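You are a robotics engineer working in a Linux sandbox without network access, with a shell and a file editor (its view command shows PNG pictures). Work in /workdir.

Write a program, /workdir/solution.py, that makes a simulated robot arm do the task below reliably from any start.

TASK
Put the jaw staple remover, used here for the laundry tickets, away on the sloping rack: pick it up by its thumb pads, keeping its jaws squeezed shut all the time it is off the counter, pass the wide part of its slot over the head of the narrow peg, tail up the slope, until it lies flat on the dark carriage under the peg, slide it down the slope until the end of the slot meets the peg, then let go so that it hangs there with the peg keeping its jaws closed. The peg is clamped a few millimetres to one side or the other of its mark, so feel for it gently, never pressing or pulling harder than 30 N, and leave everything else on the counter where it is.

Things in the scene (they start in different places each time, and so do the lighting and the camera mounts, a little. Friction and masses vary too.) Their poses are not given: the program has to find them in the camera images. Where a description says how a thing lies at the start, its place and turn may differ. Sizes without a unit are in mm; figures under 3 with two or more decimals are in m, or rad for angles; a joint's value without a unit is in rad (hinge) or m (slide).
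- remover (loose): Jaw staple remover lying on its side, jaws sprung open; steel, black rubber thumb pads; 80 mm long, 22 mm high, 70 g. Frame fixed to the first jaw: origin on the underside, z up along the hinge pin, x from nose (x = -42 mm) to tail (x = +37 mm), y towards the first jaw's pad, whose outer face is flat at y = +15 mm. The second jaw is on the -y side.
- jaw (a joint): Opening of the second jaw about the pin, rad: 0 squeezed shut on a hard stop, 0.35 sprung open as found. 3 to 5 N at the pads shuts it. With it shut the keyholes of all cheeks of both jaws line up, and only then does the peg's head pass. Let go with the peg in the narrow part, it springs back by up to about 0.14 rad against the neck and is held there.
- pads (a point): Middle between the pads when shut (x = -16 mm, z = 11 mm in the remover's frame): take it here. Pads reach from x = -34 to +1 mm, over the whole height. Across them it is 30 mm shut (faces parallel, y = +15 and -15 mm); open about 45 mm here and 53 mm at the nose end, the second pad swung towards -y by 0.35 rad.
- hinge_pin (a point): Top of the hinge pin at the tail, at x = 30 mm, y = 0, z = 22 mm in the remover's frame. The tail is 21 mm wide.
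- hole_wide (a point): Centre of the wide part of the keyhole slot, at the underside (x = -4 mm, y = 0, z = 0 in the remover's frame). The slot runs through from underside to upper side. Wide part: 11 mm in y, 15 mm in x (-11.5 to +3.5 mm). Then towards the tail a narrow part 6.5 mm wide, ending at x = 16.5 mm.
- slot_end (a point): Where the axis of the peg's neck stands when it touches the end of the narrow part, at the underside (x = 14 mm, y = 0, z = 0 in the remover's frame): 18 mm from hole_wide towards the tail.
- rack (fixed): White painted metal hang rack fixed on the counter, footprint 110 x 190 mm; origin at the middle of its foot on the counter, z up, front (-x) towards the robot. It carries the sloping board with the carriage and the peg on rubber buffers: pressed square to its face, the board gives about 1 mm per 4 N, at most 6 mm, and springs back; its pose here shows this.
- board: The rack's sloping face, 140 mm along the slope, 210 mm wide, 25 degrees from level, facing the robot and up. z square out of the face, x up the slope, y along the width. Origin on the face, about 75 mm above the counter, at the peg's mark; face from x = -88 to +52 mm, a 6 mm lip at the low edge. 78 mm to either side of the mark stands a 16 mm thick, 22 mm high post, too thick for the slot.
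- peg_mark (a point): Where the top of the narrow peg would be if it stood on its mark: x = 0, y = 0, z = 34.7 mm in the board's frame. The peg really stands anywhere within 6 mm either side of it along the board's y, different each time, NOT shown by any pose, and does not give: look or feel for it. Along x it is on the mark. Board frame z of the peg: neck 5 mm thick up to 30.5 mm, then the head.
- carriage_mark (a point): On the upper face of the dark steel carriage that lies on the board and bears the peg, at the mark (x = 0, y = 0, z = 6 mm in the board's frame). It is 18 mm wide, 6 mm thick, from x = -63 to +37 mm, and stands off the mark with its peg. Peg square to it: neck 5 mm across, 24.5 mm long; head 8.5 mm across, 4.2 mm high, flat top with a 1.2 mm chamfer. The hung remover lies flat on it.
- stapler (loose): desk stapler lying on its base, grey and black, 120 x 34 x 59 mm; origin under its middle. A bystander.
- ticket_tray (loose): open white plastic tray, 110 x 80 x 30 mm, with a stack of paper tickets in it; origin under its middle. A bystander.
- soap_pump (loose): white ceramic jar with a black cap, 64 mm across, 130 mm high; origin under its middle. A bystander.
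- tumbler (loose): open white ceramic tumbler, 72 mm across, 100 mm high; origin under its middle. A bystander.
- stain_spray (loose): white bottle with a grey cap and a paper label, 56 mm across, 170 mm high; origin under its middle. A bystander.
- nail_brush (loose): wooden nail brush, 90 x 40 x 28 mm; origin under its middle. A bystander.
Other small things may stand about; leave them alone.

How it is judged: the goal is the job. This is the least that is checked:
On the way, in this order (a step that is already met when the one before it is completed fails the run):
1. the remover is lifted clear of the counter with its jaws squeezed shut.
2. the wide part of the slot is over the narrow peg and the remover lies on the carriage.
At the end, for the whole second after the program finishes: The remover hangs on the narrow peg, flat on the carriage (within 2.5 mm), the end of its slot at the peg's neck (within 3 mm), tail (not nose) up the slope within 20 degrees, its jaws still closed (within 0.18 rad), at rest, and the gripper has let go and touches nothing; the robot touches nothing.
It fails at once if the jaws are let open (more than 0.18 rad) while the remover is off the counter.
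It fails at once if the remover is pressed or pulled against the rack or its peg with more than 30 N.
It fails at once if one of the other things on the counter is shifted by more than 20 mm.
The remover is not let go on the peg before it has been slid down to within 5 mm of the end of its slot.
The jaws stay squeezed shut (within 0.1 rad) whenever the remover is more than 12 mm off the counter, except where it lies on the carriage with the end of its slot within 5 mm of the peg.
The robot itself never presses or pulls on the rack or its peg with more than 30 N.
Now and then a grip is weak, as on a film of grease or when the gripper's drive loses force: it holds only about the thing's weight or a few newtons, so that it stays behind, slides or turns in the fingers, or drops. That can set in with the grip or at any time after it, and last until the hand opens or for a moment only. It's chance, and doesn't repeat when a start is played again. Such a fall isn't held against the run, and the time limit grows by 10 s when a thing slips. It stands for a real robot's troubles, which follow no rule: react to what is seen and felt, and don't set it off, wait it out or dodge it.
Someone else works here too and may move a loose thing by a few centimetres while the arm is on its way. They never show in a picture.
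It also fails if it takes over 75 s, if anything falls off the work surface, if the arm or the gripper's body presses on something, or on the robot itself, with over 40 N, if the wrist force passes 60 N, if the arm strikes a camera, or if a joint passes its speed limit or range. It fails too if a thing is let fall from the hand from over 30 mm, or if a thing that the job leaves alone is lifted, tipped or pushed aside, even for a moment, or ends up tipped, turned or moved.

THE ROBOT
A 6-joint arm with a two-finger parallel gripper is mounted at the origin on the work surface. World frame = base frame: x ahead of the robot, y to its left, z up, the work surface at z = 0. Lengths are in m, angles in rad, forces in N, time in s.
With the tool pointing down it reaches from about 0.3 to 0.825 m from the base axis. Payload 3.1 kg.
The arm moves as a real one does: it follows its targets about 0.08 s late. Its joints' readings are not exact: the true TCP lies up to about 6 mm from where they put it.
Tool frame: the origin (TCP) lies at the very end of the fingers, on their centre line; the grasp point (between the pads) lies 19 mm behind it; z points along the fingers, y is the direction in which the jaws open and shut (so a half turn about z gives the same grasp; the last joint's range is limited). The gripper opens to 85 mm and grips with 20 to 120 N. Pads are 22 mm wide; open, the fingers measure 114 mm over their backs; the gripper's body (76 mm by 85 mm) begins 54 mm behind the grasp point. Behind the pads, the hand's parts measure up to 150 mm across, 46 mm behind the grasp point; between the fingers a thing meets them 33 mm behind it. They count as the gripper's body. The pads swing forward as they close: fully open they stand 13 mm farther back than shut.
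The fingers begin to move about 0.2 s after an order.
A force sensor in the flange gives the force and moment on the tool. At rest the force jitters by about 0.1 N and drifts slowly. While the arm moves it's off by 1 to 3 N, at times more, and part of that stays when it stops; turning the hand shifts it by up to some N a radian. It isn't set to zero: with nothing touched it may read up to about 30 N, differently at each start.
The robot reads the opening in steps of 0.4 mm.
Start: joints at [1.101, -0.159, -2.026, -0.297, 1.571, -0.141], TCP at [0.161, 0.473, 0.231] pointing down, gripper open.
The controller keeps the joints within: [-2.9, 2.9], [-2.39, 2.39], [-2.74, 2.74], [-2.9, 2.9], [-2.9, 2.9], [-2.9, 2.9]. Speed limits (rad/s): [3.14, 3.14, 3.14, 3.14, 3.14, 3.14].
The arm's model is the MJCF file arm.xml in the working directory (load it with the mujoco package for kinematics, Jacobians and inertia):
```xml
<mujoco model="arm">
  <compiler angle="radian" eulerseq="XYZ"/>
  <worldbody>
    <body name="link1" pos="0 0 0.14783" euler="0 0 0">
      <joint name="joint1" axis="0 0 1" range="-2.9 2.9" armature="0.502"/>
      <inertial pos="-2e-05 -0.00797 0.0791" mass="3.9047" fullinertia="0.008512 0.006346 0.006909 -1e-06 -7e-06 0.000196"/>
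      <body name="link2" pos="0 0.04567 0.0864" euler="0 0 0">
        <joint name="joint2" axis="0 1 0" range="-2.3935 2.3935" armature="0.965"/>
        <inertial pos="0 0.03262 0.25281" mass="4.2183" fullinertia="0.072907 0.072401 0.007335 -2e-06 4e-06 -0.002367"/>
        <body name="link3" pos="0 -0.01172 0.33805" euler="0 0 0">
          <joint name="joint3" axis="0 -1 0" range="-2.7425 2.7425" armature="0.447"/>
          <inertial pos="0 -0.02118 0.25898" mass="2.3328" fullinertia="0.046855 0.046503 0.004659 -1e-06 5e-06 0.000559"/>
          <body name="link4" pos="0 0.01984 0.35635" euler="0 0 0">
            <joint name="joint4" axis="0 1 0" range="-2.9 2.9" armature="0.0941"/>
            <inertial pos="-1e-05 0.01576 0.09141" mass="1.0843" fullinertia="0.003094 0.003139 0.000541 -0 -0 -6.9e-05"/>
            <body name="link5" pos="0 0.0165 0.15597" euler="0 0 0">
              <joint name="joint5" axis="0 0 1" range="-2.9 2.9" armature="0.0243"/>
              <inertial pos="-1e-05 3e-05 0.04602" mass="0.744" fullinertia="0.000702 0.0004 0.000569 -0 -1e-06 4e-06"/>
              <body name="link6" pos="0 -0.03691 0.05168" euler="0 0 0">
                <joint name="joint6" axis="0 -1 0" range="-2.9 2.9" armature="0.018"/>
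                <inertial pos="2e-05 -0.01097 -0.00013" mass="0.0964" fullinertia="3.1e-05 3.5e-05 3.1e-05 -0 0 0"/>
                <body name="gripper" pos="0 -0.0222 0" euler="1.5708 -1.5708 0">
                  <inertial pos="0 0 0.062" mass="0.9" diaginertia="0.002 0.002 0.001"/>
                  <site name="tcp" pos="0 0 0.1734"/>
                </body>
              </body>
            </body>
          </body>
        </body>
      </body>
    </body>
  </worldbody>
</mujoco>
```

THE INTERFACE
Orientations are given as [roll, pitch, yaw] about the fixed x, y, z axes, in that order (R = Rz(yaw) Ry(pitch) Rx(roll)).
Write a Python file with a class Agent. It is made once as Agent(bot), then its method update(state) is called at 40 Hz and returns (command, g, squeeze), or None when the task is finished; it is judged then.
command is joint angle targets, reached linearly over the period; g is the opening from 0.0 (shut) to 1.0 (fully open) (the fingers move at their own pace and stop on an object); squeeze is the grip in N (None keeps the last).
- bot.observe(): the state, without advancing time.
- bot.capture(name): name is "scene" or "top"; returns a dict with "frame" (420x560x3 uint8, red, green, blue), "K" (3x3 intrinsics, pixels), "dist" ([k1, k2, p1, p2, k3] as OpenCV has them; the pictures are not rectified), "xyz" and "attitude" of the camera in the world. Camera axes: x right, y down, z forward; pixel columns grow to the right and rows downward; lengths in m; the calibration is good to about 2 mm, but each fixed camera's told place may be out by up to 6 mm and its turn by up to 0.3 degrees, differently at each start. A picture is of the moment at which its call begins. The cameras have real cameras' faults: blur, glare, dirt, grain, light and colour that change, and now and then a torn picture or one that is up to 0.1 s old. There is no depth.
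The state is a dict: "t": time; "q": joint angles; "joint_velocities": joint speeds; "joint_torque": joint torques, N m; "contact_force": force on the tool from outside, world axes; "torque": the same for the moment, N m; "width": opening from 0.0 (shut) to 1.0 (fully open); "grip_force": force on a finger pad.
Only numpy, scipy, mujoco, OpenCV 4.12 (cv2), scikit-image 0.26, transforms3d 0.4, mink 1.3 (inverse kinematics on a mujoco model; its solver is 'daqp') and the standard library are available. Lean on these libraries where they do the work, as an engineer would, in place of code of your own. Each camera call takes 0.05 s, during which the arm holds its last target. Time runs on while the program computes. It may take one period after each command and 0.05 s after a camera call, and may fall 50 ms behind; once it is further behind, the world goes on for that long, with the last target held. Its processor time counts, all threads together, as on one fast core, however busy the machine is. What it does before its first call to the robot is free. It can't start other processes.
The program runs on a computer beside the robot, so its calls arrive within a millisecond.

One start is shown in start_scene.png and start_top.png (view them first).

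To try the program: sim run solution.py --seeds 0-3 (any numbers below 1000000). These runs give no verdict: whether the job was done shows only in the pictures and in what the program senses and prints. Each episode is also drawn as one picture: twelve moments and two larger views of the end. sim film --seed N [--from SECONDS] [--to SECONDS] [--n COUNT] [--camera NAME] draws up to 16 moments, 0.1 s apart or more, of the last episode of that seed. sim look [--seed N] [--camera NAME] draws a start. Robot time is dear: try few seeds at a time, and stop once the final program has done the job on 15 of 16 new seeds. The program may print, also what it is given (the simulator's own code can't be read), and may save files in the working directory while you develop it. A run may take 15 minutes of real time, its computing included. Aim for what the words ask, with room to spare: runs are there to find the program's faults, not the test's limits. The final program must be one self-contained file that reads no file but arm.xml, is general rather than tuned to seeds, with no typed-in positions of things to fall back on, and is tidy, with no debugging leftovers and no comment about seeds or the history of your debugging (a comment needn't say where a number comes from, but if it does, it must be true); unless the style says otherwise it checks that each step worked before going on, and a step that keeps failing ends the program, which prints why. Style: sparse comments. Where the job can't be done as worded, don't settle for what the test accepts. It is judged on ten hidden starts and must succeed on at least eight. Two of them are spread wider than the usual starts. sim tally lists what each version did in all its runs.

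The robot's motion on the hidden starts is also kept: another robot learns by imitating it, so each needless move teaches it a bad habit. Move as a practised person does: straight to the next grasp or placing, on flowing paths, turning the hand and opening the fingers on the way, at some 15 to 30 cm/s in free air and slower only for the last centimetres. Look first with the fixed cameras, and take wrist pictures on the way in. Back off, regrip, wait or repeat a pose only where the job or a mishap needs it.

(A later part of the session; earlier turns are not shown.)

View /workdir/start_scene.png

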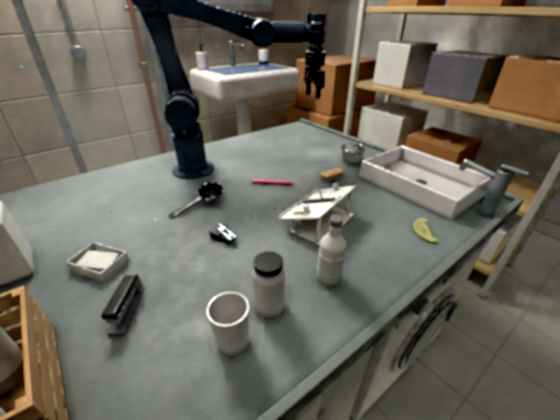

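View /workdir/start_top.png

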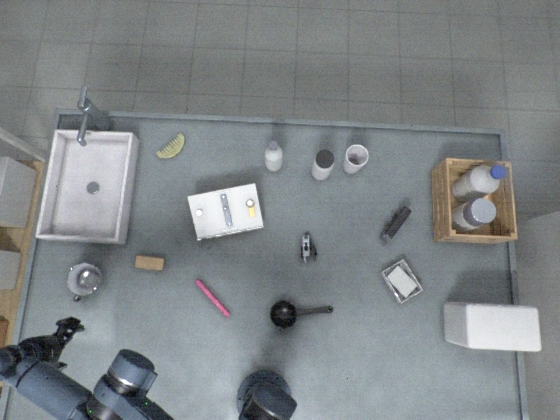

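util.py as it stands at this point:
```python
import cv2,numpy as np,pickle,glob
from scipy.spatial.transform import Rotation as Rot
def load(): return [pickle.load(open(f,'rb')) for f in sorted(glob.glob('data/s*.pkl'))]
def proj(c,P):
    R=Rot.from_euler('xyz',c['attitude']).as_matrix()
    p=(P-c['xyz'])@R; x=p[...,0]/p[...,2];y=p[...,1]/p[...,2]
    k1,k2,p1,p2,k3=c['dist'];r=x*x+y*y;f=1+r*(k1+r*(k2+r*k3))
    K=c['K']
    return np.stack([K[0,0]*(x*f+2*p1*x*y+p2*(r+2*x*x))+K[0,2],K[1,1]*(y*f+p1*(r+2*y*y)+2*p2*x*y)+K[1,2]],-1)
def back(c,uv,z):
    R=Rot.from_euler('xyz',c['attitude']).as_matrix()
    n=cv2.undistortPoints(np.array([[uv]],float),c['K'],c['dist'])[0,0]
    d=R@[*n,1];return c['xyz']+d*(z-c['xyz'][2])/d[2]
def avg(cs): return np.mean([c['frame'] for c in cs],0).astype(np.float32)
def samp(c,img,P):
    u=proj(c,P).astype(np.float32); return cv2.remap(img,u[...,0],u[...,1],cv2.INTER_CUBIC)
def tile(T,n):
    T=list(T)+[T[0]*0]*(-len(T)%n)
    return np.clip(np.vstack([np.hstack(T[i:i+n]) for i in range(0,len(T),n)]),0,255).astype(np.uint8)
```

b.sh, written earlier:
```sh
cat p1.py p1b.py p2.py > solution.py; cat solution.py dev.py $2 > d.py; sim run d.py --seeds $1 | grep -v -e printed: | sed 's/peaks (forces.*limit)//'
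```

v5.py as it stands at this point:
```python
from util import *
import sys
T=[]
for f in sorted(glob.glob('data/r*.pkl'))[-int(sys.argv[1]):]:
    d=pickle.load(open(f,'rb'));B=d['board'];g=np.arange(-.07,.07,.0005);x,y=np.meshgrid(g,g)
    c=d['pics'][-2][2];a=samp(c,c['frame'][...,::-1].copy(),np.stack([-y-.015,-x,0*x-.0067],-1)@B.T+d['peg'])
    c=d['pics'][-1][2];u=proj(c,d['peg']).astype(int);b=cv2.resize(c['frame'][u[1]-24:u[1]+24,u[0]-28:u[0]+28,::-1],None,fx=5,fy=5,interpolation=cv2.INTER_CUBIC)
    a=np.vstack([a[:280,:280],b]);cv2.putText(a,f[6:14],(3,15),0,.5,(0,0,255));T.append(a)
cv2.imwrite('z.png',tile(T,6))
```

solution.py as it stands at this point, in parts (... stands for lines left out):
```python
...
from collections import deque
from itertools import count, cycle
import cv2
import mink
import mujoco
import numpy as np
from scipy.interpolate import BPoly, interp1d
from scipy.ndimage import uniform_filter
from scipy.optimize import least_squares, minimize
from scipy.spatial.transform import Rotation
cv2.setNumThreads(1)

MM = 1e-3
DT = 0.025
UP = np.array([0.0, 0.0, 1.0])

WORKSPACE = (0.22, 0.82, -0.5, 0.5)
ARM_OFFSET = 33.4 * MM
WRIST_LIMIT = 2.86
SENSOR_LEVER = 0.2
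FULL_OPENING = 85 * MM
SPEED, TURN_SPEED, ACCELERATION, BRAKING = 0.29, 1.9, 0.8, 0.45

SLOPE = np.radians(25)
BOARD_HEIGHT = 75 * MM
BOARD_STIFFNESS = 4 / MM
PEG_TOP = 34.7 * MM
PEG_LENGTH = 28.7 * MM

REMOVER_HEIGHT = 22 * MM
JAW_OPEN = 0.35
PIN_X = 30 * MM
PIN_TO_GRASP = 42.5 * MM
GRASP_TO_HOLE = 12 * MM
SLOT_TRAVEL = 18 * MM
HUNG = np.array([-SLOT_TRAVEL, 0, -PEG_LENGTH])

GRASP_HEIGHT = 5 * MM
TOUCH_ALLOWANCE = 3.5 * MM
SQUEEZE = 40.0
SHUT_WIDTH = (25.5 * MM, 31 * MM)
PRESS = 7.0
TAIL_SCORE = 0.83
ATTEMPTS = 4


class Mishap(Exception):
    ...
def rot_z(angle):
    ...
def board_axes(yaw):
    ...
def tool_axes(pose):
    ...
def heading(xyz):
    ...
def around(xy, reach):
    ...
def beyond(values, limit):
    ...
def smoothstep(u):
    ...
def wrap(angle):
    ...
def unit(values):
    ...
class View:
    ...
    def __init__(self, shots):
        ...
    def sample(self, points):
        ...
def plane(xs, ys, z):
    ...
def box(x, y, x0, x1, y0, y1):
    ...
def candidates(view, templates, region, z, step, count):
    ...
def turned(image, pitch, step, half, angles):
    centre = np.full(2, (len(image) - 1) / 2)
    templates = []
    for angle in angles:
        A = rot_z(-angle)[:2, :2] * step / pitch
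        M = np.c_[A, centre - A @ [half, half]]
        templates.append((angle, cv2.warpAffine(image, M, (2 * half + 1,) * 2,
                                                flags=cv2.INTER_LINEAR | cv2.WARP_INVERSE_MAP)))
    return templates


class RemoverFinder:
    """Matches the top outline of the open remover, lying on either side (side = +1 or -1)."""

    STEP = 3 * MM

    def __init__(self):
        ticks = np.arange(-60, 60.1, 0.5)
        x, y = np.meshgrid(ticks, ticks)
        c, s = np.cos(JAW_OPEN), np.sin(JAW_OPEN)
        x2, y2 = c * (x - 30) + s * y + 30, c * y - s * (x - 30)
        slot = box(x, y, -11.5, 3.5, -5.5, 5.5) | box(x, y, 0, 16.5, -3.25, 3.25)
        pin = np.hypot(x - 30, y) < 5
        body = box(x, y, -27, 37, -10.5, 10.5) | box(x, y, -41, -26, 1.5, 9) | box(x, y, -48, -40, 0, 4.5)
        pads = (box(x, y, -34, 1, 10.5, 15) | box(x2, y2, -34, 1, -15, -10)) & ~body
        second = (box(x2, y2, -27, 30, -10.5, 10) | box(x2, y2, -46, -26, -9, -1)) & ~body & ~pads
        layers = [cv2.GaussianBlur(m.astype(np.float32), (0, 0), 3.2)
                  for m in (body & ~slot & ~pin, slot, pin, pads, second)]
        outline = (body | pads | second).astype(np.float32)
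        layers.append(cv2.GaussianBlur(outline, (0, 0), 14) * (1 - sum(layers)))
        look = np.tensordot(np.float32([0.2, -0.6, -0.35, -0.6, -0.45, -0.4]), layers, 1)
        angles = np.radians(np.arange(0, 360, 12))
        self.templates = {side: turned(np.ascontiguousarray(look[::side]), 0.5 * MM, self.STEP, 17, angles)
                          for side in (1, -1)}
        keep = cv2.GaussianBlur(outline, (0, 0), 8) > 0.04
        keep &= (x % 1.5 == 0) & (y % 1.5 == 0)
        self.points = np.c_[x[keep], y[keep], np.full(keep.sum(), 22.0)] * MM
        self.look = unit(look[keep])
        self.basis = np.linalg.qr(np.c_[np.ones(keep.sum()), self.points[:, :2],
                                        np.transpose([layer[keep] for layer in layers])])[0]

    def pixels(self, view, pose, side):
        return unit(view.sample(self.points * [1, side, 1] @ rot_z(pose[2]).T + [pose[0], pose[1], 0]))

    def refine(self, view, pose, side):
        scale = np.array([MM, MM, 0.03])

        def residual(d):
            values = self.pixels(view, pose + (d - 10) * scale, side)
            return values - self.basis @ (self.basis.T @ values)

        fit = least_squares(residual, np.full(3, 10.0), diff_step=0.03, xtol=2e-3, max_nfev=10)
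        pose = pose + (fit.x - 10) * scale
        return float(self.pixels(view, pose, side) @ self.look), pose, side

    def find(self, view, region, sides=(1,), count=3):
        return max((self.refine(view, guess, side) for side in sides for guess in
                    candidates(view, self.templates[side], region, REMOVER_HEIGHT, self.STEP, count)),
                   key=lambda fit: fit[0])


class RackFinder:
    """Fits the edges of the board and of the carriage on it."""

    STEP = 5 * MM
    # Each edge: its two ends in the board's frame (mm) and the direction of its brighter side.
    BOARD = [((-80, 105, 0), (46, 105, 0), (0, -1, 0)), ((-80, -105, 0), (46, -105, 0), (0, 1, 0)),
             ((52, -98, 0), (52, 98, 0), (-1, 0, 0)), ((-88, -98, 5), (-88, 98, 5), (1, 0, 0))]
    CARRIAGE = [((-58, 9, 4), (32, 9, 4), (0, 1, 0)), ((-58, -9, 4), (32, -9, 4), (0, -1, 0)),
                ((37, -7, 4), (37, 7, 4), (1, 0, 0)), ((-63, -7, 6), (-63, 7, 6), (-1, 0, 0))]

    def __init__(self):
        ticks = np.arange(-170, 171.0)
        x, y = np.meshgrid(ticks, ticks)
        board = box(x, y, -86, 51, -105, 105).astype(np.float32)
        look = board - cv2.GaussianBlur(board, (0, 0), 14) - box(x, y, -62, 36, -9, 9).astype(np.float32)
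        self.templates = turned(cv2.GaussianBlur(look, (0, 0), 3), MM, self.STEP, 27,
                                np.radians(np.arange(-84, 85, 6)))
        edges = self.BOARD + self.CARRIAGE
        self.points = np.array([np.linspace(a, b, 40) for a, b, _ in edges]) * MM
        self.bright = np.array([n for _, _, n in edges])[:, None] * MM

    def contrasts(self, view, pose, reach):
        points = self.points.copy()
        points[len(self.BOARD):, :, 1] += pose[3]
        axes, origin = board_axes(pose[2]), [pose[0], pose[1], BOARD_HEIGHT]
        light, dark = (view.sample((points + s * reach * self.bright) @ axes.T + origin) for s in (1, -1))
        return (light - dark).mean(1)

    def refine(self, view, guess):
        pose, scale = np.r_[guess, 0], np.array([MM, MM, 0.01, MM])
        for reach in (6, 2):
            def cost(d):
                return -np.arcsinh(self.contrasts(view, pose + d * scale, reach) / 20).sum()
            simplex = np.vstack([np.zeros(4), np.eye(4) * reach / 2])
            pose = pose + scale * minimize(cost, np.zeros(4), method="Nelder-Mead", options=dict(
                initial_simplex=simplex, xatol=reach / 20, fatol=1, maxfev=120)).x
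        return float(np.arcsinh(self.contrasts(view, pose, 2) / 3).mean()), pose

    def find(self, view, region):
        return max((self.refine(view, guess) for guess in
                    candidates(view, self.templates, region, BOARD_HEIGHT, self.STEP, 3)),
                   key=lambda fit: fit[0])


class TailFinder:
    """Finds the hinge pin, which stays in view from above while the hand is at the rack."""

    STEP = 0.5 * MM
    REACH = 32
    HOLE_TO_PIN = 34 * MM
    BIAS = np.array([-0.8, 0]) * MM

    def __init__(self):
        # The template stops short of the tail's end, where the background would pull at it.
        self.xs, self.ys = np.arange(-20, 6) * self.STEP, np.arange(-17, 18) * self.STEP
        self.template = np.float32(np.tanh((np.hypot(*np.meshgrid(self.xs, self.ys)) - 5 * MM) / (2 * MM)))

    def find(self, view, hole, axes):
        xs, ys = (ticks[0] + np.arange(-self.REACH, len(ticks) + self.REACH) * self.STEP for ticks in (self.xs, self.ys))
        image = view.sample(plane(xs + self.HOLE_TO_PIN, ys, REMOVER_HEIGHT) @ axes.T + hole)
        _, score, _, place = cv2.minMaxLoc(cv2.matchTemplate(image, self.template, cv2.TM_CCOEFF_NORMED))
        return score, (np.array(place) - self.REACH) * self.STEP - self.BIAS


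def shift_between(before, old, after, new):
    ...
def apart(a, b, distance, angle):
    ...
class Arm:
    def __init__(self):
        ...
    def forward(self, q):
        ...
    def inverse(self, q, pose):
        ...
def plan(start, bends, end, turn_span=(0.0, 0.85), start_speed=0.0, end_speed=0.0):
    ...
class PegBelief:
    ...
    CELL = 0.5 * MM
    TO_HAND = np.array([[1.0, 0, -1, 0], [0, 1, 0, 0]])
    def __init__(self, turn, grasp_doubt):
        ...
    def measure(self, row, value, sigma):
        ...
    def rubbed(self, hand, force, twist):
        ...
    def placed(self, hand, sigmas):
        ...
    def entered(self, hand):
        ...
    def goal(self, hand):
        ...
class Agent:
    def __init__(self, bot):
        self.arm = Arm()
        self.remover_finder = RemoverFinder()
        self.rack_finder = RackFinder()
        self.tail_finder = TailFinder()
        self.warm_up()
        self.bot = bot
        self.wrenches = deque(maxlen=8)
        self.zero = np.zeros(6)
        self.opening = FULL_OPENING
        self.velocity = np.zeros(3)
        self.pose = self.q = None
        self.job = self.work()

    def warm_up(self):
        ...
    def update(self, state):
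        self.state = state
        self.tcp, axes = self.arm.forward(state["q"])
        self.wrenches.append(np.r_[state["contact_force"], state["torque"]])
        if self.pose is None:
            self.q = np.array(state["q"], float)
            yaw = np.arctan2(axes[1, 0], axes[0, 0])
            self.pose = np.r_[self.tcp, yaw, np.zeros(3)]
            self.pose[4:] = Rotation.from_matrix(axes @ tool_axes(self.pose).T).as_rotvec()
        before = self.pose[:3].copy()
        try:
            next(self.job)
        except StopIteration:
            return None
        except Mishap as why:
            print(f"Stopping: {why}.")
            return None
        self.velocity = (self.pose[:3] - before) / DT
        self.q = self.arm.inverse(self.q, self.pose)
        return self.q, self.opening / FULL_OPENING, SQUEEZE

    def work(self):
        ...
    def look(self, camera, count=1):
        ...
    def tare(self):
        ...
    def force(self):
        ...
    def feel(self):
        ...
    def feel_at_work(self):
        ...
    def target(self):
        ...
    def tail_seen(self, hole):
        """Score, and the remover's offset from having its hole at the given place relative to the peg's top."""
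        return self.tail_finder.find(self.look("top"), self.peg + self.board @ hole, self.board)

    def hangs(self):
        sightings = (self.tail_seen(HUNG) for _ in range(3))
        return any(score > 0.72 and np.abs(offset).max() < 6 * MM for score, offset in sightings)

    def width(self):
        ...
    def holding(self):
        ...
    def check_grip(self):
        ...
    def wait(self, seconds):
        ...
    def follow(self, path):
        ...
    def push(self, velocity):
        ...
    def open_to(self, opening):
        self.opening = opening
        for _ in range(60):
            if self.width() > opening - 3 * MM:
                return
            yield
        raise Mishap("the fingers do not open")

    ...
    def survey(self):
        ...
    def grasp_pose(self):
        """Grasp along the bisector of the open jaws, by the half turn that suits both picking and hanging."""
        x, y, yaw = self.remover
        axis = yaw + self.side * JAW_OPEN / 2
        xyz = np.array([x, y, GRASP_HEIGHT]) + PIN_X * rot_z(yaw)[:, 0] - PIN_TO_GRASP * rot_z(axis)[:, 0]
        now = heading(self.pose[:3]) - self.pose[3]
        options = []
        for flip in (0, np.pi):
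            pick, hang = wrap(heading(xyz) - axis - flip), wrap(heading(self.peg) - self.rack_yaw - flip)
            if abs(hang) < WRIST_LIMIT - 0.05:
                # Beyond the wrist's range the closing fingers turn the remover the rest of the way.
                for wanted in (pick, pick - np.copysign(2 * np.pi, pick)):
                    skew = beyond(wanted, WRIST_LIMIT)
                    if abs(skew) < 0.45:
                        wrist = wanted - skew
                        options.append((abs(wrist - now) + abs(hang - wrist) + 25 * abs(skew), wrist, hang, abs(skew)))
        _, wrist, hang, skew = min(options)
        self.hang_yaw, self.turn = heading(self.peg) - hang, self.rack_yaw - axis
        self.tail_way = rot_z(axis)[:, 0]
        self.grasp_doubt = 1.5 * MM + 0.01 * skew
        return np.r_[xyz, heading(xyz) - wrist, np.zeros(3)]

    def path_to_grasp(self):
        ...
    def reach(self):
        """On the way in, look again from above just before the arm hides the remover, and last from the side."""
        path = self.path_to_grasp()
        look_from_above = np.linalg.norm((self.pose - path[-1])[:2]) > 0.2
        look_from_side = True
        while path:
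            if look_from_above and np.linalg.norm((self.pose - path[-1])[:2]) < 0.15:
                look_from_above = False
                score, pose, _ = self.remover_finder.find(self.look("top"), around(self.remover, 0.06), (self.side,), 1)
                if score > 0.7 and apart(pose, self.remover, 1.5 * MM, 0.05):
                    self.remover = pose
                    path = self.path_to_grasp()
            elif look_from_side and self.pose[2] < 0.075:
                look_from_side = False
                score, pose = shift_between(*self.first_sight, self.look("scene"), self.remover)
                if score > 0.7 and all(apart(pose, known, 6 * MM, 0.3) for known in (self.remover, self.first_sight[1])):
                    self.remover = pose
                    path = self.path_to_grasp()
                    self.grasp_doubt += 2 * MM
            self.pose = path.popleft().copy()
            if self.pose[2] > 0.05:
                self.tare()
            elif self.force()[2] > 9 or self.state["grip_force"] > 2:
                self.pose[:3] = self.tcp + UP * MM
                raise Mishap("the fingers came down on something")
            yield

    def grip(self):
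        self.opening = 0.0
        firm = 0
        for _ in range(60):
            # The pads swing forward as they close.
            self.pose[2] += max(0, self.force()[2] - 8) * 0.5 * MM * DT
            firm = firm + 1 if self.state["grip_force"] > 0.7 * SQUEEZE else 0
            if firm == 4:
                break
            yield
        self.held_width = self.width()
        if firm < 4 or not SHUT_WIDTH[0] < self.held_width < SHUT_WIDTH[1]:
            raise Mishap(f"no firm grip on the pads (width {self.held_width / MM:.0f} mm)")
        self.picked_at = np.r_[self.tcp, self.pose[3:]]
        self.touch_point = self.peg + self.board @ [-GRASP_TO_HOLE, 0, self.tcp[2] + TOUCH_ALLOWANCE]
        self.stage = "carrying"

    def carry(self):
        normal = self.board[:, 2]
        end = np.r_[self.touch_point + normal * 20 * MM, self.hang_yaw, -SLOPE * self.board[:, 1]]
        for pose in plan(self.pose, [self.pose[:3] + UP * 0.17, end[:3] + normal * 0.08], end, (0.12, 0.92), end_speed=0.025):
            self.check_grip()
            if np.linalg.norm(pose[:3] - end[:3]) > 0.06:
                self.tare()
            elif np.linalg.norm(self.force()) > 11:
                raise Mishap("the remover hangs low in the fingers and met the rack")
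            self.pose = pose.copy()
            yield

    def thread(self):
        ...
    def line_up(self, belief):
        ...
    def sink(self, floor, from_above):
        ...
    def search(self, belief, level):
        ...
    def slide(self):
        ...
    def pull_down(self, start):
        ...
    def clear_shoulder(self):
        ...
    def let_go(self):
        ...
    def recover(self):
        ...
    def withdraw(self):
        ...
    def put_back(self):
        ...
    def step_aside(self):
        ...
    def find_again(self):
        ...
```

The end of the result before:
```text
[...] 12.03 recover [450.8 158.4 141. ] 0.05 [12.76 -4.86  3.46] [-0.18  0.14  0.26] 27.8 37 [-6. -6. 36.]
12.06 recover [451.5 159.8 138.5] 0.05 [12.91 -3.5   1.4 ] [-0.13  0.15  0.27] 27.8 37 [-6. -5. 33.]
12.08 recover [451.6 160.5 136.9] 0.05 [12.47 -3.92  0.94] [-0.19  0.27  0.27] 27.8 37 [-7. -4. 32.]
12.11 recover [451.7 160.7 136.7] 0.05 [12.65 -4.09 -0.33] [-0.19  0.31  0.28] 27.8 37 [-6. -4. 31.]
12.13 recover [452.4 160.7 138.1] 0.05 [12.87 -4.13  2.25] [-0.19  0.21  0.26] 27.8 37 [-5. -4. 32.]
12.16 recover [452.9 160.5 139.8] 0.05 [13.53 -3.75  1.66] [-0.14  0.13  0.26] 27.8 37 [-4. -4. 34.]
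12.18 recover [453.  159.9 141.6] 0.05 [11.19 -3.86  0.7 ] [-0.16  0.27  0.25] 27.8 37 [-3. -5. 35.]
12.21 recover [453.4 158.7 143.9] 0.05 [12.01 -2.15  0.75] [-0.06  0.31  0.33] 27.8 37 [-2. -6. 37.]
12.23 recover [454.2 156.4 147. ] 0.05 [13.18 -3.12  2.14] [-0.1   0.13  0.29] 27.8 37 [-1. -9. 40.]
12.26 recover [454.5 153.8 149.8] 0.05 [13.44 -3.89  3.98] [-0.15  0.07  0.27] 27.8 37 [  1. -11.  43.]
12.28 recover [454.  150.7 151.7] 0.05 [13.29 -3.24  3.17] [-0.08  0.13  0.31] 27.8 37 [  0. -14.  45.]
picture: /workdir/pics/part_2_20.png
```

```bash
cd /workdir; python - <<'E'
def rep(a,b):
    global s
    assert a in s,a
    s=s.replace(a,b)
s=open('p1.py').read()
rep("ARM_OFFSET = 33.4","ARM_OFFSET = 70.3")
rep("GRASP_TO_HOLE = 12 * MM\n","GRASP_TO_HOLE = 12 * MM\nHOLE_TO_PIN = 34 * MM\n")
rep("sides=(1,), count=3","sides=(1,), count=4")
open('p1.py','w').write(s)
s=open('p1b.py').read()
rep("    HOLE_TO_PIN = 34 * MM\n","")
rep("xs + self.HOLE_TO_PIN","xs");rep("view, hole, axes","view, origin, axes");rep("+ hole)","+ origin)")
rep('''"""Finds the hinge pin, which stays in view from above while the hand is at the rack."""''','''"""Finds a dark spot in the upper cheek. The hinge pin stays in view from above while the hand is at the rack."""''')
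rep("class TailFinder","class SpotFinder")
open('p1b.py','w').write(s)
s=open('p2.py').read()
rep("self.tail_finder = TailFinder()","self.spot_finder = SpotFinder()")
rep('''        return self.tail_finder.find(self.look("top"), self.peg + self.board @ hole, self.board)

    def hangs(self):
        sightings = (self.tail_seen(HUNG) for _ in range(3))
        return any(score > 0.72 and np.abs(offset).max() < 6 * MM for score, offset in sightings)
''','''        if self.side < 0:
            return 0.0, np.zeros(2)
        return self.spot_seen(hole + [HOLE_TO_PIN, 0, 0])

    def spot_seen(self, place):
        return self.spot_finder.find(self.look("top"), self.peg + self.board @ place, self.board)

    def hangs(self):
        # The pin does not show on the underside, so an upturned remover is known by its hole.
        sightings = (self.spot_seen(HUNG + [HOLE_TO_PIN * (self.side > 0), 0, 0]) for _ in range(3))
        return any(score > 0.75 and np.abs(offset).max() < 6 * MM for score, offset in sightings)
''')
rep("WRIST_LIMIT - 0.05","WRIST_LIMIT - 0.15")
rep("        self.wrenches = deque(maxlen=8)\n","        self.readings, self.wrenches = deque(maxlen=3), deque(maxlen=8)\n")
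rep('''        self.wrenches.append(np.r_[state["contact_force"], state["torque"]])
''','''        self.readings.append(np.r_[state["contact_force"], state["torque"]])
        self.wrenches.append(np.median(self.readings, 0))
''')
rep('''            if np.linalg.norm(pose[:3] - end[:3]) > 0.06:
                self.tare()
            elif np.linalg.norm(self.force()) > 11:
''','''            if np.linalg.norm(pose[:3] - end[:3]) < 0.06 and (self.wrenches[-1] - self.wrenches[0])[:3] @ normal > 9:
''')
rep('''            # The pads swing forward as they close.
            self.pose[2] += max(0, self.force()[2] - 8) * 0.5 * MM * DT
            firm = firm + 1 if self.state["grip_force"] > 0.7 * SQUEEZE else 0
''','''            # The pads swing forward as they close and would press the remover on the counter.
            self.pose[2] += np.clip((self.force()[2] - 5) * 2 * MM, 0, 0.015) * DT
            shut = SHUT_WIDTH[0] < self.width() < SHUT_WIDTH[1]
            firm = firm + 1 if shut and self.state["grip_force"] > 0.7 * SQUEEZE else 0
''')
rep("if firm < 4 or not SHUT_WIDTH[0] < self.held_width < SHUT_WIDTH[1]:","if firm < 4:")
rep("for _ in range(60):\n            # The pads","for _ in range(50):\n            # The pads")
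open('p2.py','w').write(s)
s=open('p1.py').read()
rep("(25.5 * MM, 31 * MM)","(25.5 * MM, 30 * MM)")
open('p1.py','w').write(s)
s=open('dev.py').read()
rep("TailFinder","SpotFinder")
open('dev.py','w').write(s)
E
cat p1.py p1b.py p2.py > solution.py
cat > t4.py <<'E'
from util import *
from solution import *
sf=SpotFinder()
for f in sorted(glob.glob('data/r*.pkl'))[-10:]:
    d=pickle.load(open(f,'rb'));print(f,sf.find(View([d['pics'][-2][2]]),d['peg']+d['board']@HUNG,d['board']),sf.find(View([d['pics'][0][2]]),d['peg']+d['board']@HUNG,d['board'])[0])
kf=RackFinder();print([round(kf.find(View(d['top'][:3]),WORKSPACE)[0],2) for d in load()])
a=Agent(None);rng=np.random.default_rng(0);q0=np.array([1.101,-.159,-2.026,-.297,1.571,-.141]);res=[]
def gap(P,B,o):
    p=(P-o)@B
    d=np.linalg.norm(np.maximum(abs(p-[-.018,0,-.04])-[.07,.105,.046],0),axis=-1)
    for y,h,r in((0,.0347,.004),(.078,.022,.008),(-.078,.022,.008)):
        d=np.minimum(d,np.hypot(np.maximum(np.hypot(p[...,0],p[...,1]-y)-r,0),np.maximum(p[...,2]-h,0)))
    return d.min()
rem=np.array([[x,y,-.008] for x in np.linspace(-.032,.053,12) for y in(-.015,0,.015)])
hand=np.array([[x,y,z] for x in(-.011,.011) for y,z in((.05,.013),(-.05,.013),(.075,.065),(-.075,.065))])
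for i in range(150):
    o=np.array([rng.uniform(.47,.69),rng.uniform(.03,.32),.075]);ry=rng.uniform(-.2,.65);B=board_axes(ry)
    r=np.array([rng.uniform(.39,.6),rng.uniform(-.27,.04),rng.uniform(0,6.28)])
    if abs((np.r_[r[:2],0]-o)@B[:,1])<.175: continue
    a.rack_yaw,a.board,a.peg,a.remover,a.side=ry,B,o+B@[0,0,PEG_TOP],r,1
    p,R=a.arm.forward(q0);a.pose=np.r_[p,np.arctan2(R[1,0],R[0,0]),0,0,0];a.velocity=np.zeros(3)
    P1=np.array(a.path_to_grasp());tp=a.peg+B@[-.012,0,.01];end=np.r_[tp+B[:,2]*.02,a.hang_yaw,-SLOPE*B[:,1]]
    P2=plan(P1[-1],[P1[-1,:3]+UP*.17,end[:3]+B[:,2]*.08],end,(.12,.92),end_speed=.025)
    q=q0;err=0;Q=[]
    for P in np.vstack([P1,P2]):
        q=a.arm.inverse(q,P);Q.append(q);err=max(err,np.linalg.norm(a.arm.forward(q)[0]-P[:3]))
    sg=np.sign(tool_axes(end)[:,0]@B[:,0])
    g2=min(gap(P[:3]+(rem*[sg,1,-1])@tool_axes(P).T,B,o) for P in P2 if P[2]>.03)
    g1=min(gap(P[:3]+(hand*[1,1,-1])@tool_axes(P).T,B,o) for P in P1 if P[2]>.02)
    res.append([g1*1e3,g2*1e3,err*1e3,abs(np.array(Q)[:,5]).max(),abs(np.diff(Q,axis=0)).max()/DT])
res=np.array(res);print(len(res),np.sort(res,0)[:4].round(2),np.sort(res,0)[-4:].round(2))
E
OMP_NUM_THREADS=1 python t4.py
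```

```text
data/r24185127.pkl (0.8504423499107361, array([-0.0007,  0.002 ])) 0.4495656490325928
data/r24200550.pkl (0.9540148973464966, array([-0.0012, -0.0005])) 0.6114200353622437
data/r24257263.pkl (0.9411531686782837, array([-0.0002,  0.0005])) 0.640405535697937
data/r24262393.pkl (0.711875319480896, array([-0.0097,  0.003 ])) 0.5464817881584167
data/r24264004.pkl (0.9723536968231201, array([-0.0007,  0.001 ])) 0.49820372462272644
data/r24265306.pkl (0.954710841178894, array([-0.0012,  0.0025])) 0.4818574786186218
data/r24293139.pkl (0.980370819568634, array([-0.0002,  0.0005])) 0.4842296838760376
data/r24301882.pkl (0.8463180065155029, array([0.0008, 0.002 ])) 0.4964730143547058
data/r24302712.pkl (0.9024164080619812, array([0.0013, 0.0015])) 0.4670914113521576
data/r24332514.pkl (0.9277435541152954, array([-0.0007,  0.0025])) 0.5059731602668762
[3.53, 3.5, 3.85, 3.64, 3.39, 3.83, 3.53, 3.7, 3.44, 3.46, 3.49, 2.92, 3.97, 3.42, 3.8, 3.83, 3.93, 3.9, 3.48, 3.7, 3.79, 3.57, 3.61, 3.52]
103 [[80.6  22.    0.    0.15  0.77]
 [82.59 22.    0.    0.16  0.79]
 [87.02 22.    0.    0.25  0.79]
 [89.77 22.    0.    0.3   0.83]] [[276.81  22.     0.     2.86   1.67]
 [294.44  22.     0.     2.86   1.69]
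 [307.93  22.     0.     2.86   1.69]
 [310.46  22.     0.     2.86   1.7 ]]
```

```bash
cd /workdir; sed -i 's/if score > 0.7 and all(apart/if score > 0.65 and all(apart/' p2.py; sh b.sh 20,23-29 | grep -v -e drawn -e gaps -e "  top 0"; awk 'length>120{print FILENAME": "FNR}' p1.py p1b.py p2.py; sed -n '/^class Agent/,$p' solution.py
```

```text
seed 20: ran (14.77 s, 0.19 s of it while the program computed)
  : {'wrist_N': 15.44, 'joint_speed': 0.53}; upsets: ['remover was moved 26 mm at 2.9 s']
      side 0.99 [0. 0. 0.]
      width 28.9 z 6.8 turn -151
      tail 0.96 [  3.8 -10. ]
      top -3.5 seat [ -4.5   6.7 -32.6] centre [-4.7  6.9]
      tail 0.95 [-0.2 -2.5]
      end [-23.1   7.8 -32. ] [8.1 0.5 2.7]
      tail 0.92 [0.3 0. ]
    The remover hangs on the peg.
      reach@0.0 grip@4.3 carry@5.0 thread@7.7 (S-5) slide@10.7 let_go@12.2 end@13.3
      data/r24516214.pkl
seed 23: ran (12.78 s, 0.21 s of it while the program computed)
  : {'wrist_N': 15.49, 'joint_speed': 0.34}; upsets: ['remover was moved 27 mm at 2.2 s']
      side 0.94 [0. 0. 0.]
      width 27.4 z 6.6 turn 28
      tail 0.99 [-2.2 -4.5]
      top None seat [  2.4   4.5 -32.4] centre [2.2 4.5]
      tail 0.98 [-0.7  0.5]
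      end [-17.2   5.  -31.9] [ 7.9 -0.5  2.7]
      tail 0.98 [-0.7  0.5]
    The remover hangs on the peg.
      reach@0.0 grip@3.7 carry@4.4 thread@6.0 slide@8.6 let_go@10.2 end@11.3
      data/r24515511.pkl
seed 24: ran (13.12 s, 0.27 s of it while the program computed)
  : {'wrist_N': 19.31, 'joint_speed': 0.31}; upsets: ['remover was moved 35 mm at 2.5 s']
      side 0.99 [0. 0. 0.]
      width 27.8 z 7.0 turn 7
      tail 0.99 [3.3 5. ]
      top None seat [ -3.7  -8.2 -33.5] centre [-3.9 -7.2]
      tail 0.97 [-0.2 -1. ]
      end [-22.   -6.1 -33.1] [ 7.9 -0.5  3.4]
      tail 0.97 [ 0.3 -0.5]
    The remover hangs on the peg.
      reach@0.0 grip@3.8 carry@4.5 thread@6.3 (S-15) slide@9.1 let_go@10.5 end@11.7
      data/r24515462.pkl
seed 25: ran (13.31 s, 0.48 s of it while the program computed)
  : {'wrist_N': 15.29, 'joint_speed': 0.36}
      side 1.00 [0. 0. 0.]
      width 27.0 z 6.3 turn 3
      tail 0.98 [-0.7  1.5]
      top None seat [  0.8  -0.  -35.5] centre [ 0.7 -0. ]
      tail 0.97 [-0.2  0.5]
      end [-18.4  -0.2 -35.3] [8.9 0.6 3.1]
      tail 0.97 [0.3 1. ]
    The remover hangs on the peg.
      reach@0.0 grip@3.9 carry@4.6 thread@6.4 slide@9.2 let_go@10.7 end@11.9
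      data/r24515297.pkl
seed 26: ran (3.37 s, 0.57 s of it while the program computed)
  : {'wrist_N': 1.32, 'joint_speed': 0.02}
    Stopping: the rack cannot be seen.
      survey@0.0 end@2.0
      data/r24539706.pkl
seed 27: ran (13.19 s, 0.09 s of it while the program computed)
  : {'wrist_N': 11.26, 'joint_speed': 0.35}; upsets: ['remover was moved 32 mm at 2.2 s']
      side 0.99 [0. 0. 0.]
      width 27.8 z 6.2 turn -26
      tail 0.99 [ 3.3 -1. ]
      top -3.6 seat [ -1.7   3.8 -31.3] centre [-1.9  3.7]
      tail 0.99 [-0.7  1.5]
      end [-22.8   2.7 -31.1] [ 8.9 -0.   3.7]
      tail 0.99 [-0.7  1. ]
    The remover hangs on the peg.
      reach@0.0 grip@3.6 carry@4.3 thread@6.4 (S-4) slide@9.0 let_go@10.6 end@11.7
      data/r24553997.pkl
seed 28: ran (12.86 s, 0.11 s of it while the program computed)
  : {'wrist_N': 15.6, 'joint_speed': 0.36}
      side 0.99 [0. 0. 0.]
      width 27.4 z 6.8 turn -22
      tail 0.99 [-0.2  6. ]
      top None seat [  0.3  -6.  -32.8] centre [ 0.2 -6. ]
      tail 0.98 [-0.2 -1. ]
      end [-18.3  -6.7 -32.3] [8.  0.3 3.1]
      tail 0.99 [-0.2  0.5]
    The remover hangs on the peg.
      reach@0.0 grip@3.5 carry@4.2 thread@6.1 slide@8.8 let_go@10.3 end@11.4
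      data/r24553550.pkl
seed 29: ran (13.72 s, 0.23 s of it while the program computed)
  : {'wrist_N': 13.56, 'joint_speed': 0.31}
      side 1.00 [0. 0. 0.]
      width 27.0 z 6.4 turn 10
      tail 0.99 [-0.2  1. ]
      top None seat [  0.3  -1.  -32.2] centre [ 0.2 -1. ]
      tail 0.98 [-1.2 -0.5]
      end [-19.6  -1.  -32.3] [8.6 0.7 3.2]
      tail 0.98 [-1.2  1. ]
    The remover hangs on the peg.
      reach@0.0 grip@4.0 carry@4.7 thread@7.0 slide@9.5 let_go@11.1 end@12.3
      data/r24555480.pkl
8 run
p1b.py: 16
p2.py: 107
p2.py: 317
p2.py: 350
p2.py: 487
p2.py: 537
p2.py: 570
class Agent:
    def __init__(self, bot):
        self.arm = Arm()
        self.remover_finder = RemoverFinder()
        self.rack_finder = RackFinder()
        self.spot_finder = SpotFinder()
        self.warm_up()
        self.bot = bot
        self.readings, self.wrenches = deque(maxlen=3), deque(maxlen=8)
        self.zero = np.zeros(6)
        self.opening = FULL_OPENING
        self.velocity = np.zeros(3)
        self.pose = self.q = None
        self.job = self.work()

    def warm_up(self):
        """First calls into the libraries are slow, so make them before the clock runs."""
        view = View([dict(frame=np.random.default_rng(0).integers(0, 255, (99, 99, 3)), K=np.diag([99, 99, 1]),
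                          dist=np.zeros(5), xyz=UP, attitude=[np.pi, 0, 0])])
        self.remover_finder.find(view, (0.3, 0.4, -0.4, -0.3))
        self.rack_finder.find(view, (0.3, 0.4, -0.4, -0.3))
        pose = np.array([0.5, 0, 0.2, 0, 0, 0, 0])
        self.arm.inverse(np.zeros(6), plan(pose, [], pose + 0.1)[0])

    def update(self, state):
        self.state = state
        self.tcp, axes = self.arm.forward(state["q"])
        self.readings.append(np.r_[state["contact_force"], state["torque"]])
        self.wrenches.append(np.median(self.readings, 0))
        if self.pose is None:
            self.q = np.array(state["q"], float)
            yaw = np.arctan2(axes[1, 0], axes[0, 0])
            self.pose = np.r_[self.tcp, yaw, np.zeros(3)]
            self.pose[4:] = Rotation.from_matrix(axes @ tool_axes(self.pose).T).as_rotvec()
        before = self.pose[:3].copy()
        try:
            next(self.job)
        except StopIteration:
            return None
        except Mishap as why:
            print(f"Stopping: {why}.")
            return None
        self.velocity = (self.pose[:3] - before) / DT
        self.q = self.arm.inverse(self.q, self.pose)
        return self.q, self.opening / FULL_OPENING, SQUEEZE

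    def work(self):
        yield from self.survey()
        for attempt in range(ATTEMPTS):
            try:
                yield from self.reach()
                yield from self.grip()
                yield from self.carry()
                yield from self.thread()
                yield from self.slide()
                yield from self.let_go()
                break
            except Mishap as why:
                print(f"{self.state['t']:.1f} s: {why}.")
            yield from self.recover()
            if self.hangs():
                break
            if attempt + 1 == ATTEMPTS:
                raise Mishap(f"the remover was not hung in {ATTEMPTS} attempts")
            yield from self.find_again()
        print("The remover hangs on the peg.")

    # Senses

    def look(self, camera, count=1):
        return View([self.bot.capture(camera) for _ in range(count)])

    def tare(self):
        self.zero = np.mean(self.wrenches, 0)

    def force(self):
        return self.wrenches[-1][:3] - self.zero[:3]

    def feel(self):
        """The hand's place, the force and the twist about the tool, on the board's axes."""
        force, moment = (self.wrenches[-1] - self.zero).reshape(2, 3) @ self.board
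        # The long lever makes the moments a finer measure of side forces than the force readings.
        force[:2] = np.array([-moment[1] - GRASP_TO_HOLE * force[2], moment[0]]) / SENSOR_LEVER
        return (self.tcp - self.touch_point) @ self.board, force, moment[2]

    def feel_at_work(self):
        self.check_grip()
        if self.state["t"] > self.deadline:
            raise Mishap("the remover does not go over the peg and down its slot")
        return self.feel()

    def target(self):
        return (self.pose[:3] - self.touch_point) @ self.board

    def tail_seen(self, hole):
        """Score, and the remover's offset from having its hole at the given place relative to the peg's top."""
        if self.side < 0:
            return 0.0, np.zeros(2)
        return self.spot_seen(hole + [HOLE_TO_PIN, 0, 0])

    def spot_seen(self, place):
        return self.spot_finder.find(self.look("top"), self.peg + self.board @ place, self.board)

    def hangs(self):
        # The pin does not show on the underside, so an upturned remover is known by its hole.
        sightings = (self.spot_seen(HUNG + [HOLE_TO_PIN * (self.side > 0), 0, 0]) for _ in range(3))
        return any(score > 0.75 and np.abs(offset).max() < 6 * MM for score, offset in sightings)

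    def width(self):
        return self.state["width"] * FULL_OPENING

    def holding(self):
        return self.width() > 15 * MM and self.opening == 0

    def check_grip(self):
        if not self.holding():
            raise Mishap("the remover slipped out of the fingers")
        if abs(self.width() - self.held_width) > 4 * MM:
            raise Mishap("the remover shifted in the fingers")

    # Moves

    def wait(self, seconds):
        for _ in range(round(seconds / DT)):
            yield

    def follow(self, path):
        for pose in path:
            self.pose = pose.copy()
            yield

    def push(self, velocity):
        self.pose[:3] += self.board @ velocity * DT

    def open_to(self, opening):
        self.opening = opening
        for _ in range(60):
            if self.width() > opening - 3 * MM:
                return
            yield
        raise Mishap("the fingers do not open")

    # Steps

    def survey(self):
        for _ in range(4):
            top = self.look("top", 3)
            rack_score, rack = self.rack_finder.find(top, WORKSPACE)
            score, self.remover, self.side = self.remover_finder.find(top, WORKSPACE)
            if rack_score > 2.0 and score > 0.67:
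                self.rack_yaw, self.board = rack[2], board_axes(rack[2])
                self.peg = np.array([rack[0], rack[1], BOARD_HEIGHT]) + self.board @ [0, rack[3], PEG_TOP]
                self.first_sight = self.look("scene"), self.remover
                self.stage = "free"
                return
            yield from self.wait(0.2)
        raise Mishap("the rack cannot be seen" if rack_score <= 2.0 else "the remover cannot be seen")

    def grasp_pose(self):
        """Grasp along the bisector of the open jaws, by the half turn that suits both picking and hanging."""
        x, y, yaw = self.remover
        axis = yaw + self.side * JAW_OPEN / 2
        xyz = np.array([x, y, GRASP_HEIGHT]) + PIN_X * rot_z(yaw)[:, 0] - PIN_TO_GRASP * rot_z(axis)[:, 0]
        now = heading(self.pose[:3]) - self.pose[3]
        options = []
        for flip in (0, np.pi):
            pick, hang = wrap(heading(xyz) - axis - flip), wrap(heading(self.peg) - self.rack_yaw - flip)
            if abs(hang) < WRIST_LIMIT - 0.15:
                # Beyond the wrist's range the closing fingers turn the remover the rest of the way.
                for wanted in (pick, pick - np.copysign(2 * np.pi, pick)):
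                    skew = beyond(wanted, WRIST_LIMIT)
                    if abs(skew) < 0.45:
                        wrist = wanted - skew
                        options.append((abs(wrist - now) + abs(hang - wrist) + 25 * abs(skew), wrist, hang, abs(skew)))
        _, wrist, hang, skew = min(options)
        self.hang_yaw, self.turn = heading(self.peg) - hang, self.rack_yaw - axis
        self.tail_way = rot_z(axis)[:, 0]
        self.grasp_doubt = 1.5 * MM + 0.01 * skew
        return np.r_[xyz, heading(xyz) - wrist, np.zeros(3)]

    def path_to_grasp(self):
        start, end = self.pose[:3], self.grasp_pose()
        speed, height = np.linalg.norm(self.velocity), start[2] - end[2]
        if speed > 0.05:
            lead = self.velocity / speed * min(0.3 * np.linalg.norm(end[:3] - start), 0.25 * height)
            bends = [start + lead, end[:3] + UP * 0.8 * height, end[:3] + UP * 0.55 * height]
            return deque(plan(self.pose, bends, end, (0, 0.65), speed))
        bends = [np.r_[(start[:2] + end[:2]) / 2, start[2]], end[:3] + UP * height, end[:3] + UP * 0.6 * height]
        return deque(plan(self.pose, bends, end, (0, 0.8)))

    def reach(self):
        """On the way in, look again from above just before the arm hides the remover, and last from the side."""
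        path = self.path_to_grasp()
        look_from_above = np.linalg.norm((self.pose - path[-1])[:2]) > 0.2
        look_from_side = True
        while path:
            if look_from_above and np.linalg.norm((self.pose - path[-1])[:2]) < 0.15:
                look_from_above = False
                score, pose, _ = self.remover_finder.find(self.look("top"), around(self.remover, 0.06), (self.side,), 1)
                if score > 0.7 and apart(pose, self.remover, 1.5 * MM, 0.05):
                    self.remover = pose
                    path = self.path_to_grasp()
            elif look_from_side and self.pose[2] < 0.075:
                look_from_side = False
                score, pose = shift_between(*self.first_sight, self.look("scene"), self.remover)
                if score > 0.65 and all(apart(pose, known, 6 * MM, 0.3) for known in (self.remover, self.first_sight[1])):
                    self.remover = pose
                    path = self.path_to_grasp()
                    self.grasp_doubt += 2 * MM
            self.pose = path.popleft().copy()
            if self.pose[2] > 0.05:
                self.tare()
            elif self.force()[2] > 9 or self.state["grip_force"] > 2:
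                self.pose[:3] = self.tcp + UP * MM
                raise Mishap("the fingers came down on something")
            yield

    def grip(self):
        self.opening = 0.0
        firm = 0
        for _ in range(50):
            # The pads swing forward as they close and would press the remover on the counter.
            self.pose[2] += np.clip((self.force()[2] - 5) * 2 * MM, 0, 0.015) * DT
            shut = SHUT_WIDTH[0] < self.width() < SHUT_WIDTH[1]
            firm = firm + 1 if shut and self.state["grip_force"] > 0.7 * SQUEEZE else 0
            if firm == 4:
                break
            yield
        self.held_width = self.width()
        if firm < 4:
            raise Mishap(f"no firm grip on the pads (width {self.held_width / MM:.0f} mm)")
        self.picked_at = np.r_[self.tcp, self.pose[3:]]
        self.touch_point = self.peg + self.board @ [-GRASP_TO_HOLE, 0, self.tcp[2] + TOUCH_ALLOWANCE]
        self.stage = "carrying"

    def carry(self):
        normal = self.board[:, 2]
        end = np.r_[self.touch_point + normal * 20 * MM, self.hang_yaw, -SLOPE * self.board[:, 1]]
        for pose in plan(self.pose, [self.pose[:3] + UP * 0.17, end[:3] + normal * 0.08], end, (0.12, 0.92), end_speed=0.025):
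            self.check_grip()
            if np.linalg.norm(pose[:3] - end[:3]) < 0.06 and (self.wrenches[-1] - self.wrenches[0])[:3] @ normal > 9:
                raise Mishap("the remover hangs low in the fingers and met the rack")
            self.pose = pose.copy()
            yield

    def thread(self):
        """Sink over the peg onto the carriage; wherever a cheek lands on the head, feel for its hole."""
        self.stage = "at the rack"
        self.deadline = self.state["t"] + 12
        self.centre = np.zeros(2)
        belief = PegBelief(self.turn, self.grasp_doubt)
        yield from self.line_up(belief)
        top = None
        while True:
            floor = (top or 0.0) - PEG_LENGTH
            level = yield from self.sink(floor, top is None)
            if level is None:
                score, offset = self.tail_seen(-UP * PEG_LENGTH)
                if score < TAIL_SCORE or np.any(np.abs(offset) > [5 * MM, 3 * MM]):
                    raise Mishap("the carriage was not felt where it should be")
                return
            if level < floor + (3.5 if top else 5) * MM:
                return
            if level > 8 * MM:
                raise Mishap("the remover hangs low in the fingers")
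            if top is None and level > -8 * MM:
                top = level
            elif level < (top or 0.0) - 5 * MM:
                belief.entered(self.centre)
            yield from self.search(belief, level)

    def line_up(self, belief):
        """While coming down on the peg, see where the remover lies in the hand and shift the hole over it."""
        for _ in range(8):
            self.push(-UP * 25 * MM)
            yield
        self.tare()
        for _ in range(2):
            score, offset = self.tail_seen(self.feel()[0])
            if score > TAIL_SCORE:
                break
        else:
            return
        self.centre = -offset
        belief.placed(self.centre, (1.5 * MM, 1.2 * MM))
        ticks = 8 + round(2 * np.abs(offset).max() / MM)
        for share in np.diff(smoothstep(np.linspace(0, 1, ticks + 1))):
            if np.linalg.norm(self.feel_at_work()[1]) > PRESS:
                return
            self.push(np.r_[self.centre * share / DT, -min(0.02, 8 * MM / (ticks * DT))])
            yield

    def sink(self, floor, from_above):
        """Go down, steering clear of any wall that is felt. Returns the height of what stops it, if anything."""
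        borne = 0
        for tick in count():
            hand, force, _ = self.feel_at_work()
            side = np.linalg.norm(force[:2])
            borne = borne + 1 if force[2] > 2 + 0.5 * side else 0
            if borne == 2 or force[2] > PRESS:
                return hand[2] + force[2] / BOARD_STIFFNESS
            if hand[2] < floor - (10 if from_above else 6) * MM:
                return None
            wall = np.sign(force[:2]) * (np.abs(force[:2]) > np.maximum([1.2, 0.5], 0.8 * force[2]))
            wall *= hand[2] < floor + PEG_LENGTH + 3 * MM
            clear = hand[:2] + wall * [2 * MM, 1 * MM] + 0.2 * MM * force[:2]
            self.centre = np.where(wall * (clear - self.centre) > 0, clear, self.centre)
            steer = 6 * (self.centre - self.target()[:2]) + np.abs(wall) * force[:2] * [3 * MM, 10 * MM]
            speed = min(0.035, 0.012 + 3.5 * max(hand[2] - floor - 2 * MM, 0))
            if not from_above:
                speed = min(speed, 0.006 + 0.07 * tick * DT)
            elif hand[2] > -5 * MM:
                speed = 0.018
            self.push(np.r_[np.clip(steer, -0.03, 0.03), -speed * np.clip(1.4 - side / 1.5, 0.15, 1)])
            yield

    def search(self, belief, level):
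        """Slide on the peg's head, pressing lightly, until the head drops into the hole."""
        way = np.zeros(2)
        while True:
            hand, force, twist = self.feel_at_work()
            surface = hand[2] + max(force[2], 0) / BOARD_STIFFNESS
            if surface < level - 1.2 * MM:
                self.centre = hand[:2] + way * [2 * MM, 0.3 * MM]
                self.pose[:3] = self.touch_point + self.board @ np.r_[self.centre, hand[2] - MM]
                return
            level += 0.03 * (surface - level)
            glide = np.zeros(2)
            if force[2] > 3:
                belief.rubbed(hand[:2], force, twist)
                way = belief.goal(hand[:2]) - hand[:2]
                way /= max(np.linalg.norm(way), 0.5 * MM)
                # The joints' friction and play swallow some millimetres: hurry until the slide is resisted.
                slack = np.clip(1 + force[:2] * np.sign(way) / (0.3 * force[2] * np.abs(way) + 0.1), 0, 1)
                glide = way * (8 * MM + slack * [8 * MM, 20 * MM])
            give = beyond(force[:2], 1 + 0.8 * max(force[2], 0)) * 4 * MM
            self.push(np.r_[glide + np.clip(give, -0.03, 0.03), np.clip((force[2] - PRESS) * 1.8 * MM, -0.012, 0.02)])
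            yield

    def slide(self):
        self.deadline = self.state["t"] + 9
        start, line, _ = self.feel()[0]
        self.centre[1] = (self.centre[1] + line) / 2
        for _ in range(3):
            felt = yield from self.pull_down(start)
            score, offset = self.tail_seen(HUNG)
            seen = score > TAIL_SCORE
            if (np.abs(offset).max() < (5 if felt else 3) * MM) if seen else felt:
                return
            if not seen or offset[0] < 0 or abs(offset[1]) > 4 * MM:
                break
            start = self.feel()[0][0] + SLOT_TRAVEL - offset[0]
        raise Mishap("the slot's end did not meet the peg")

    def pull_down(self, start):
        """Down the slope, lightly on the carriage and giving way sideways. True if the slot's end stops it."""
        stopped = 0
        while True:
            hand, force, _ = self.feel_at_work()
            travel = start - hand[0]
            in_slot = travel > SLOT_TRAVEL - 5.7 * MM
            drag = force[0] - 0.5 * max(force[2], 0)
            stopped = stopped + 1 if drag > 3.5 else 0
            if stopped == 3 and not in_slot:
                yield from self.clear_shoulder()
                stopped = 0
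                continue
            if stopped == 3 or travel > SLOT_TRAVEL + 8 * MM:
                return stopped == 3
            side = beyond(force[1], 0.3) * 10 * MM
            if in_slot:
                self.centre[1] = hand[1]
            elif travel < 8 * MM:
                side += 7 * beyond(self.centre[1] - hand[1], 0.2 * MM)
            speed = np.clip((6 - drag) * 4 * MM, -0.01, 0.01 if in_slot else 0.017)
            self.push(np.array([-speed, np.clip(side, -0.025, 0.025), np.clip((force[2] - 4) * 1.3 * MM, -0.008, 0.012)]))
            yield

    def clear_shoulder(self):
        """The neck has met the step beside the narrow part: ease sideways, first towards where the head passed."""
        stuck_at = self.feel()[0]
        way = np.copysign(1, self.centre[1] - stuck_at[1])
        while True:
            hand, force, _ = self.feel_at_work()
            if hand[0] < stuck_at[0] - 1.2 * MM:
                self.centre[1] = hand[1] + way * 0.5 * MM
                self.pose[:3] -= self.board[:, 1] * 0.6 * (self.target()[1] - hand[1])
                return
            if -way * force[1] > 6 or way * (self.target()[1] - hand[1]) > 17 * MM:
                way = -way
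            side = way * (30 if -way * force[1] < 1 else 10) * MM
            self.push(np.array([np.clip((force[0] - 7) * 2 * MM, -0.01, 0.01), side, (force[2] - 3) * MM]))
            yield

    def let_go(self):
        self.stage = "free"
        self.pose[:3] = self.tcp
        yield from self.open_to(56 * MM)
        end = self.pose.copy()
        end[:3] += self.board[:, 2] * 0.07
        yield from self.follow(plan(self.pose, [], end))
        if not self.hangs():
            raise Mishap("the remover is not seen on the peg")

    # Recovery

    def recover(self):
        if self.stage == "at the rack":
            yield from self.withdraw()
        if self.stage != "free" and self.holding():
            yield from self.put_back()
        self.stage = "free"
        if self.width() > 15 * MM:
            yield from self.open_to(FULL_OPENING)
        yield from self.step_aside()

    def withdraw(self):
        """Back to the wide part of the slot and off the peg; when the head catches, try a little to one side."""
        for _ in range(round(3 / DT)):
            hand, force, _ = self.feel()
            if hand[0] > self.centre[0] - 2 * MM or hand[2] > -15 * MM or not self.holding():
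                break
            give = beyond(force, np.array([3, 0.3, 0.5])) * [4 * MM, 10 * MM, 4 * MM]
            self.push(np.clip(give + [0.018, 0, 0.003], -0.03, 0.03))
            yield
        shifts = cycle(np.array([(0, 0), (0, -1.5), (0, 1.5), (3, 0), (-3, 0), (2, -3), (2, 3), (-2, -3), (-2, 3)]) * MM)
        goal, pause = np.r_[self.centre + next(shifts), self.feel()[0][2] + 2 * MM], 12
        for _ in range(round(18 / DT)):
            hand, force, _ = self.feel()
            if hand[2] > 16 * MM or not self.holding():
                return
            if pause:
                pause -= 1
            elif force[2] < -4:
                goal, pause = np.r_[self.centre + next(shifts), hand[2] - 3 * MM], 28
            else:
                goal[2] += (22 if hand[2] < 3 * MM else 60) * MM * DT
            limit = np.array([0.02, 0.02, 0.06])
            self.push(np.clip((goal - self.target()) * [6, 6, 15], -limit, limit) + beyond(force, 8) * 5 * MM)
            yield
        raise Mishap("the remover is caught on the peg")

    def put_back(self):
        """Set the remover down where it was taken, moving nose first so that a drooping tail is levelled."""
        end = self.picked_at + np.r_[UP * 30 * MM + self.tail_way * 20 * MM, np.zeros(4)]
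        height = max(self.pose[2] - end[2], 0.02)
        bends = [self.pose[:3] + UP * 0.3 * height, end[:3] + UP * 1.3 * height + self.tail_way * 20 * MM]
        for pose in plan(self.pose, bends, end, (0.05, 0.8), end_speed=0.025):
            if pose[2] > end[2] + 0.05:
                self.tare()
            if self.force()[2] > 10 or not self.holding():
                break
            self.pose = pose.copy()
            yield
        for _ in range(round(5 / DT)):
            way = self.picked_at[:3] - UP * 3 * MM - self.pose[:3]
            if self.tcp[2] < self.picked_at[2] + 0.5 * MM or self.force()[2] > 18 or not self.holding():
                return
            self.pose[:3] += way / max(np.linalg.norm(way), MM) * np.clip((21 - self.force()[2]) * 1.4 * MM, 0, 0.03) * DT
            yield

    def step_aside(self):
        """Out along the fingers, then round to the left, where the arm no longer hides the place it left."""
        start = self.pose[:3]
        out = start - tool_axes(self.pose)[:, 2] * np.clip(0.17 - start[2], 0.01, 0.12)
        aside = rot_z(0.35) @ np.r_[out[:2], max(out[2], 0.17)]
        end = np.r_[aside, self.pose[3] - heading(start) + heading(aside), np.zeros(3)]
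        path = plan(self.pose, [out, np.r_[out[:2], aside[2]]], end, (0.3, 1))
        yield from self.follow(path[:len(path) // 2])
        self.opening = FULL_OPENING
        yield from self.follow(path[len(path) // 2:])

    def find_again(self):
        for last in (False, True):
            score, self.remover, self.side = self.remover_finder.find(self.look("top", 3), WORKSPACE, (1, -1))
            if score > 0.69:
                self.first_sight = self.look("scene"), self.remover
                return
            if not last:
                yield from self.step_aside()
        raise Mishap("the remover is not seen lying flat on the counter")
```

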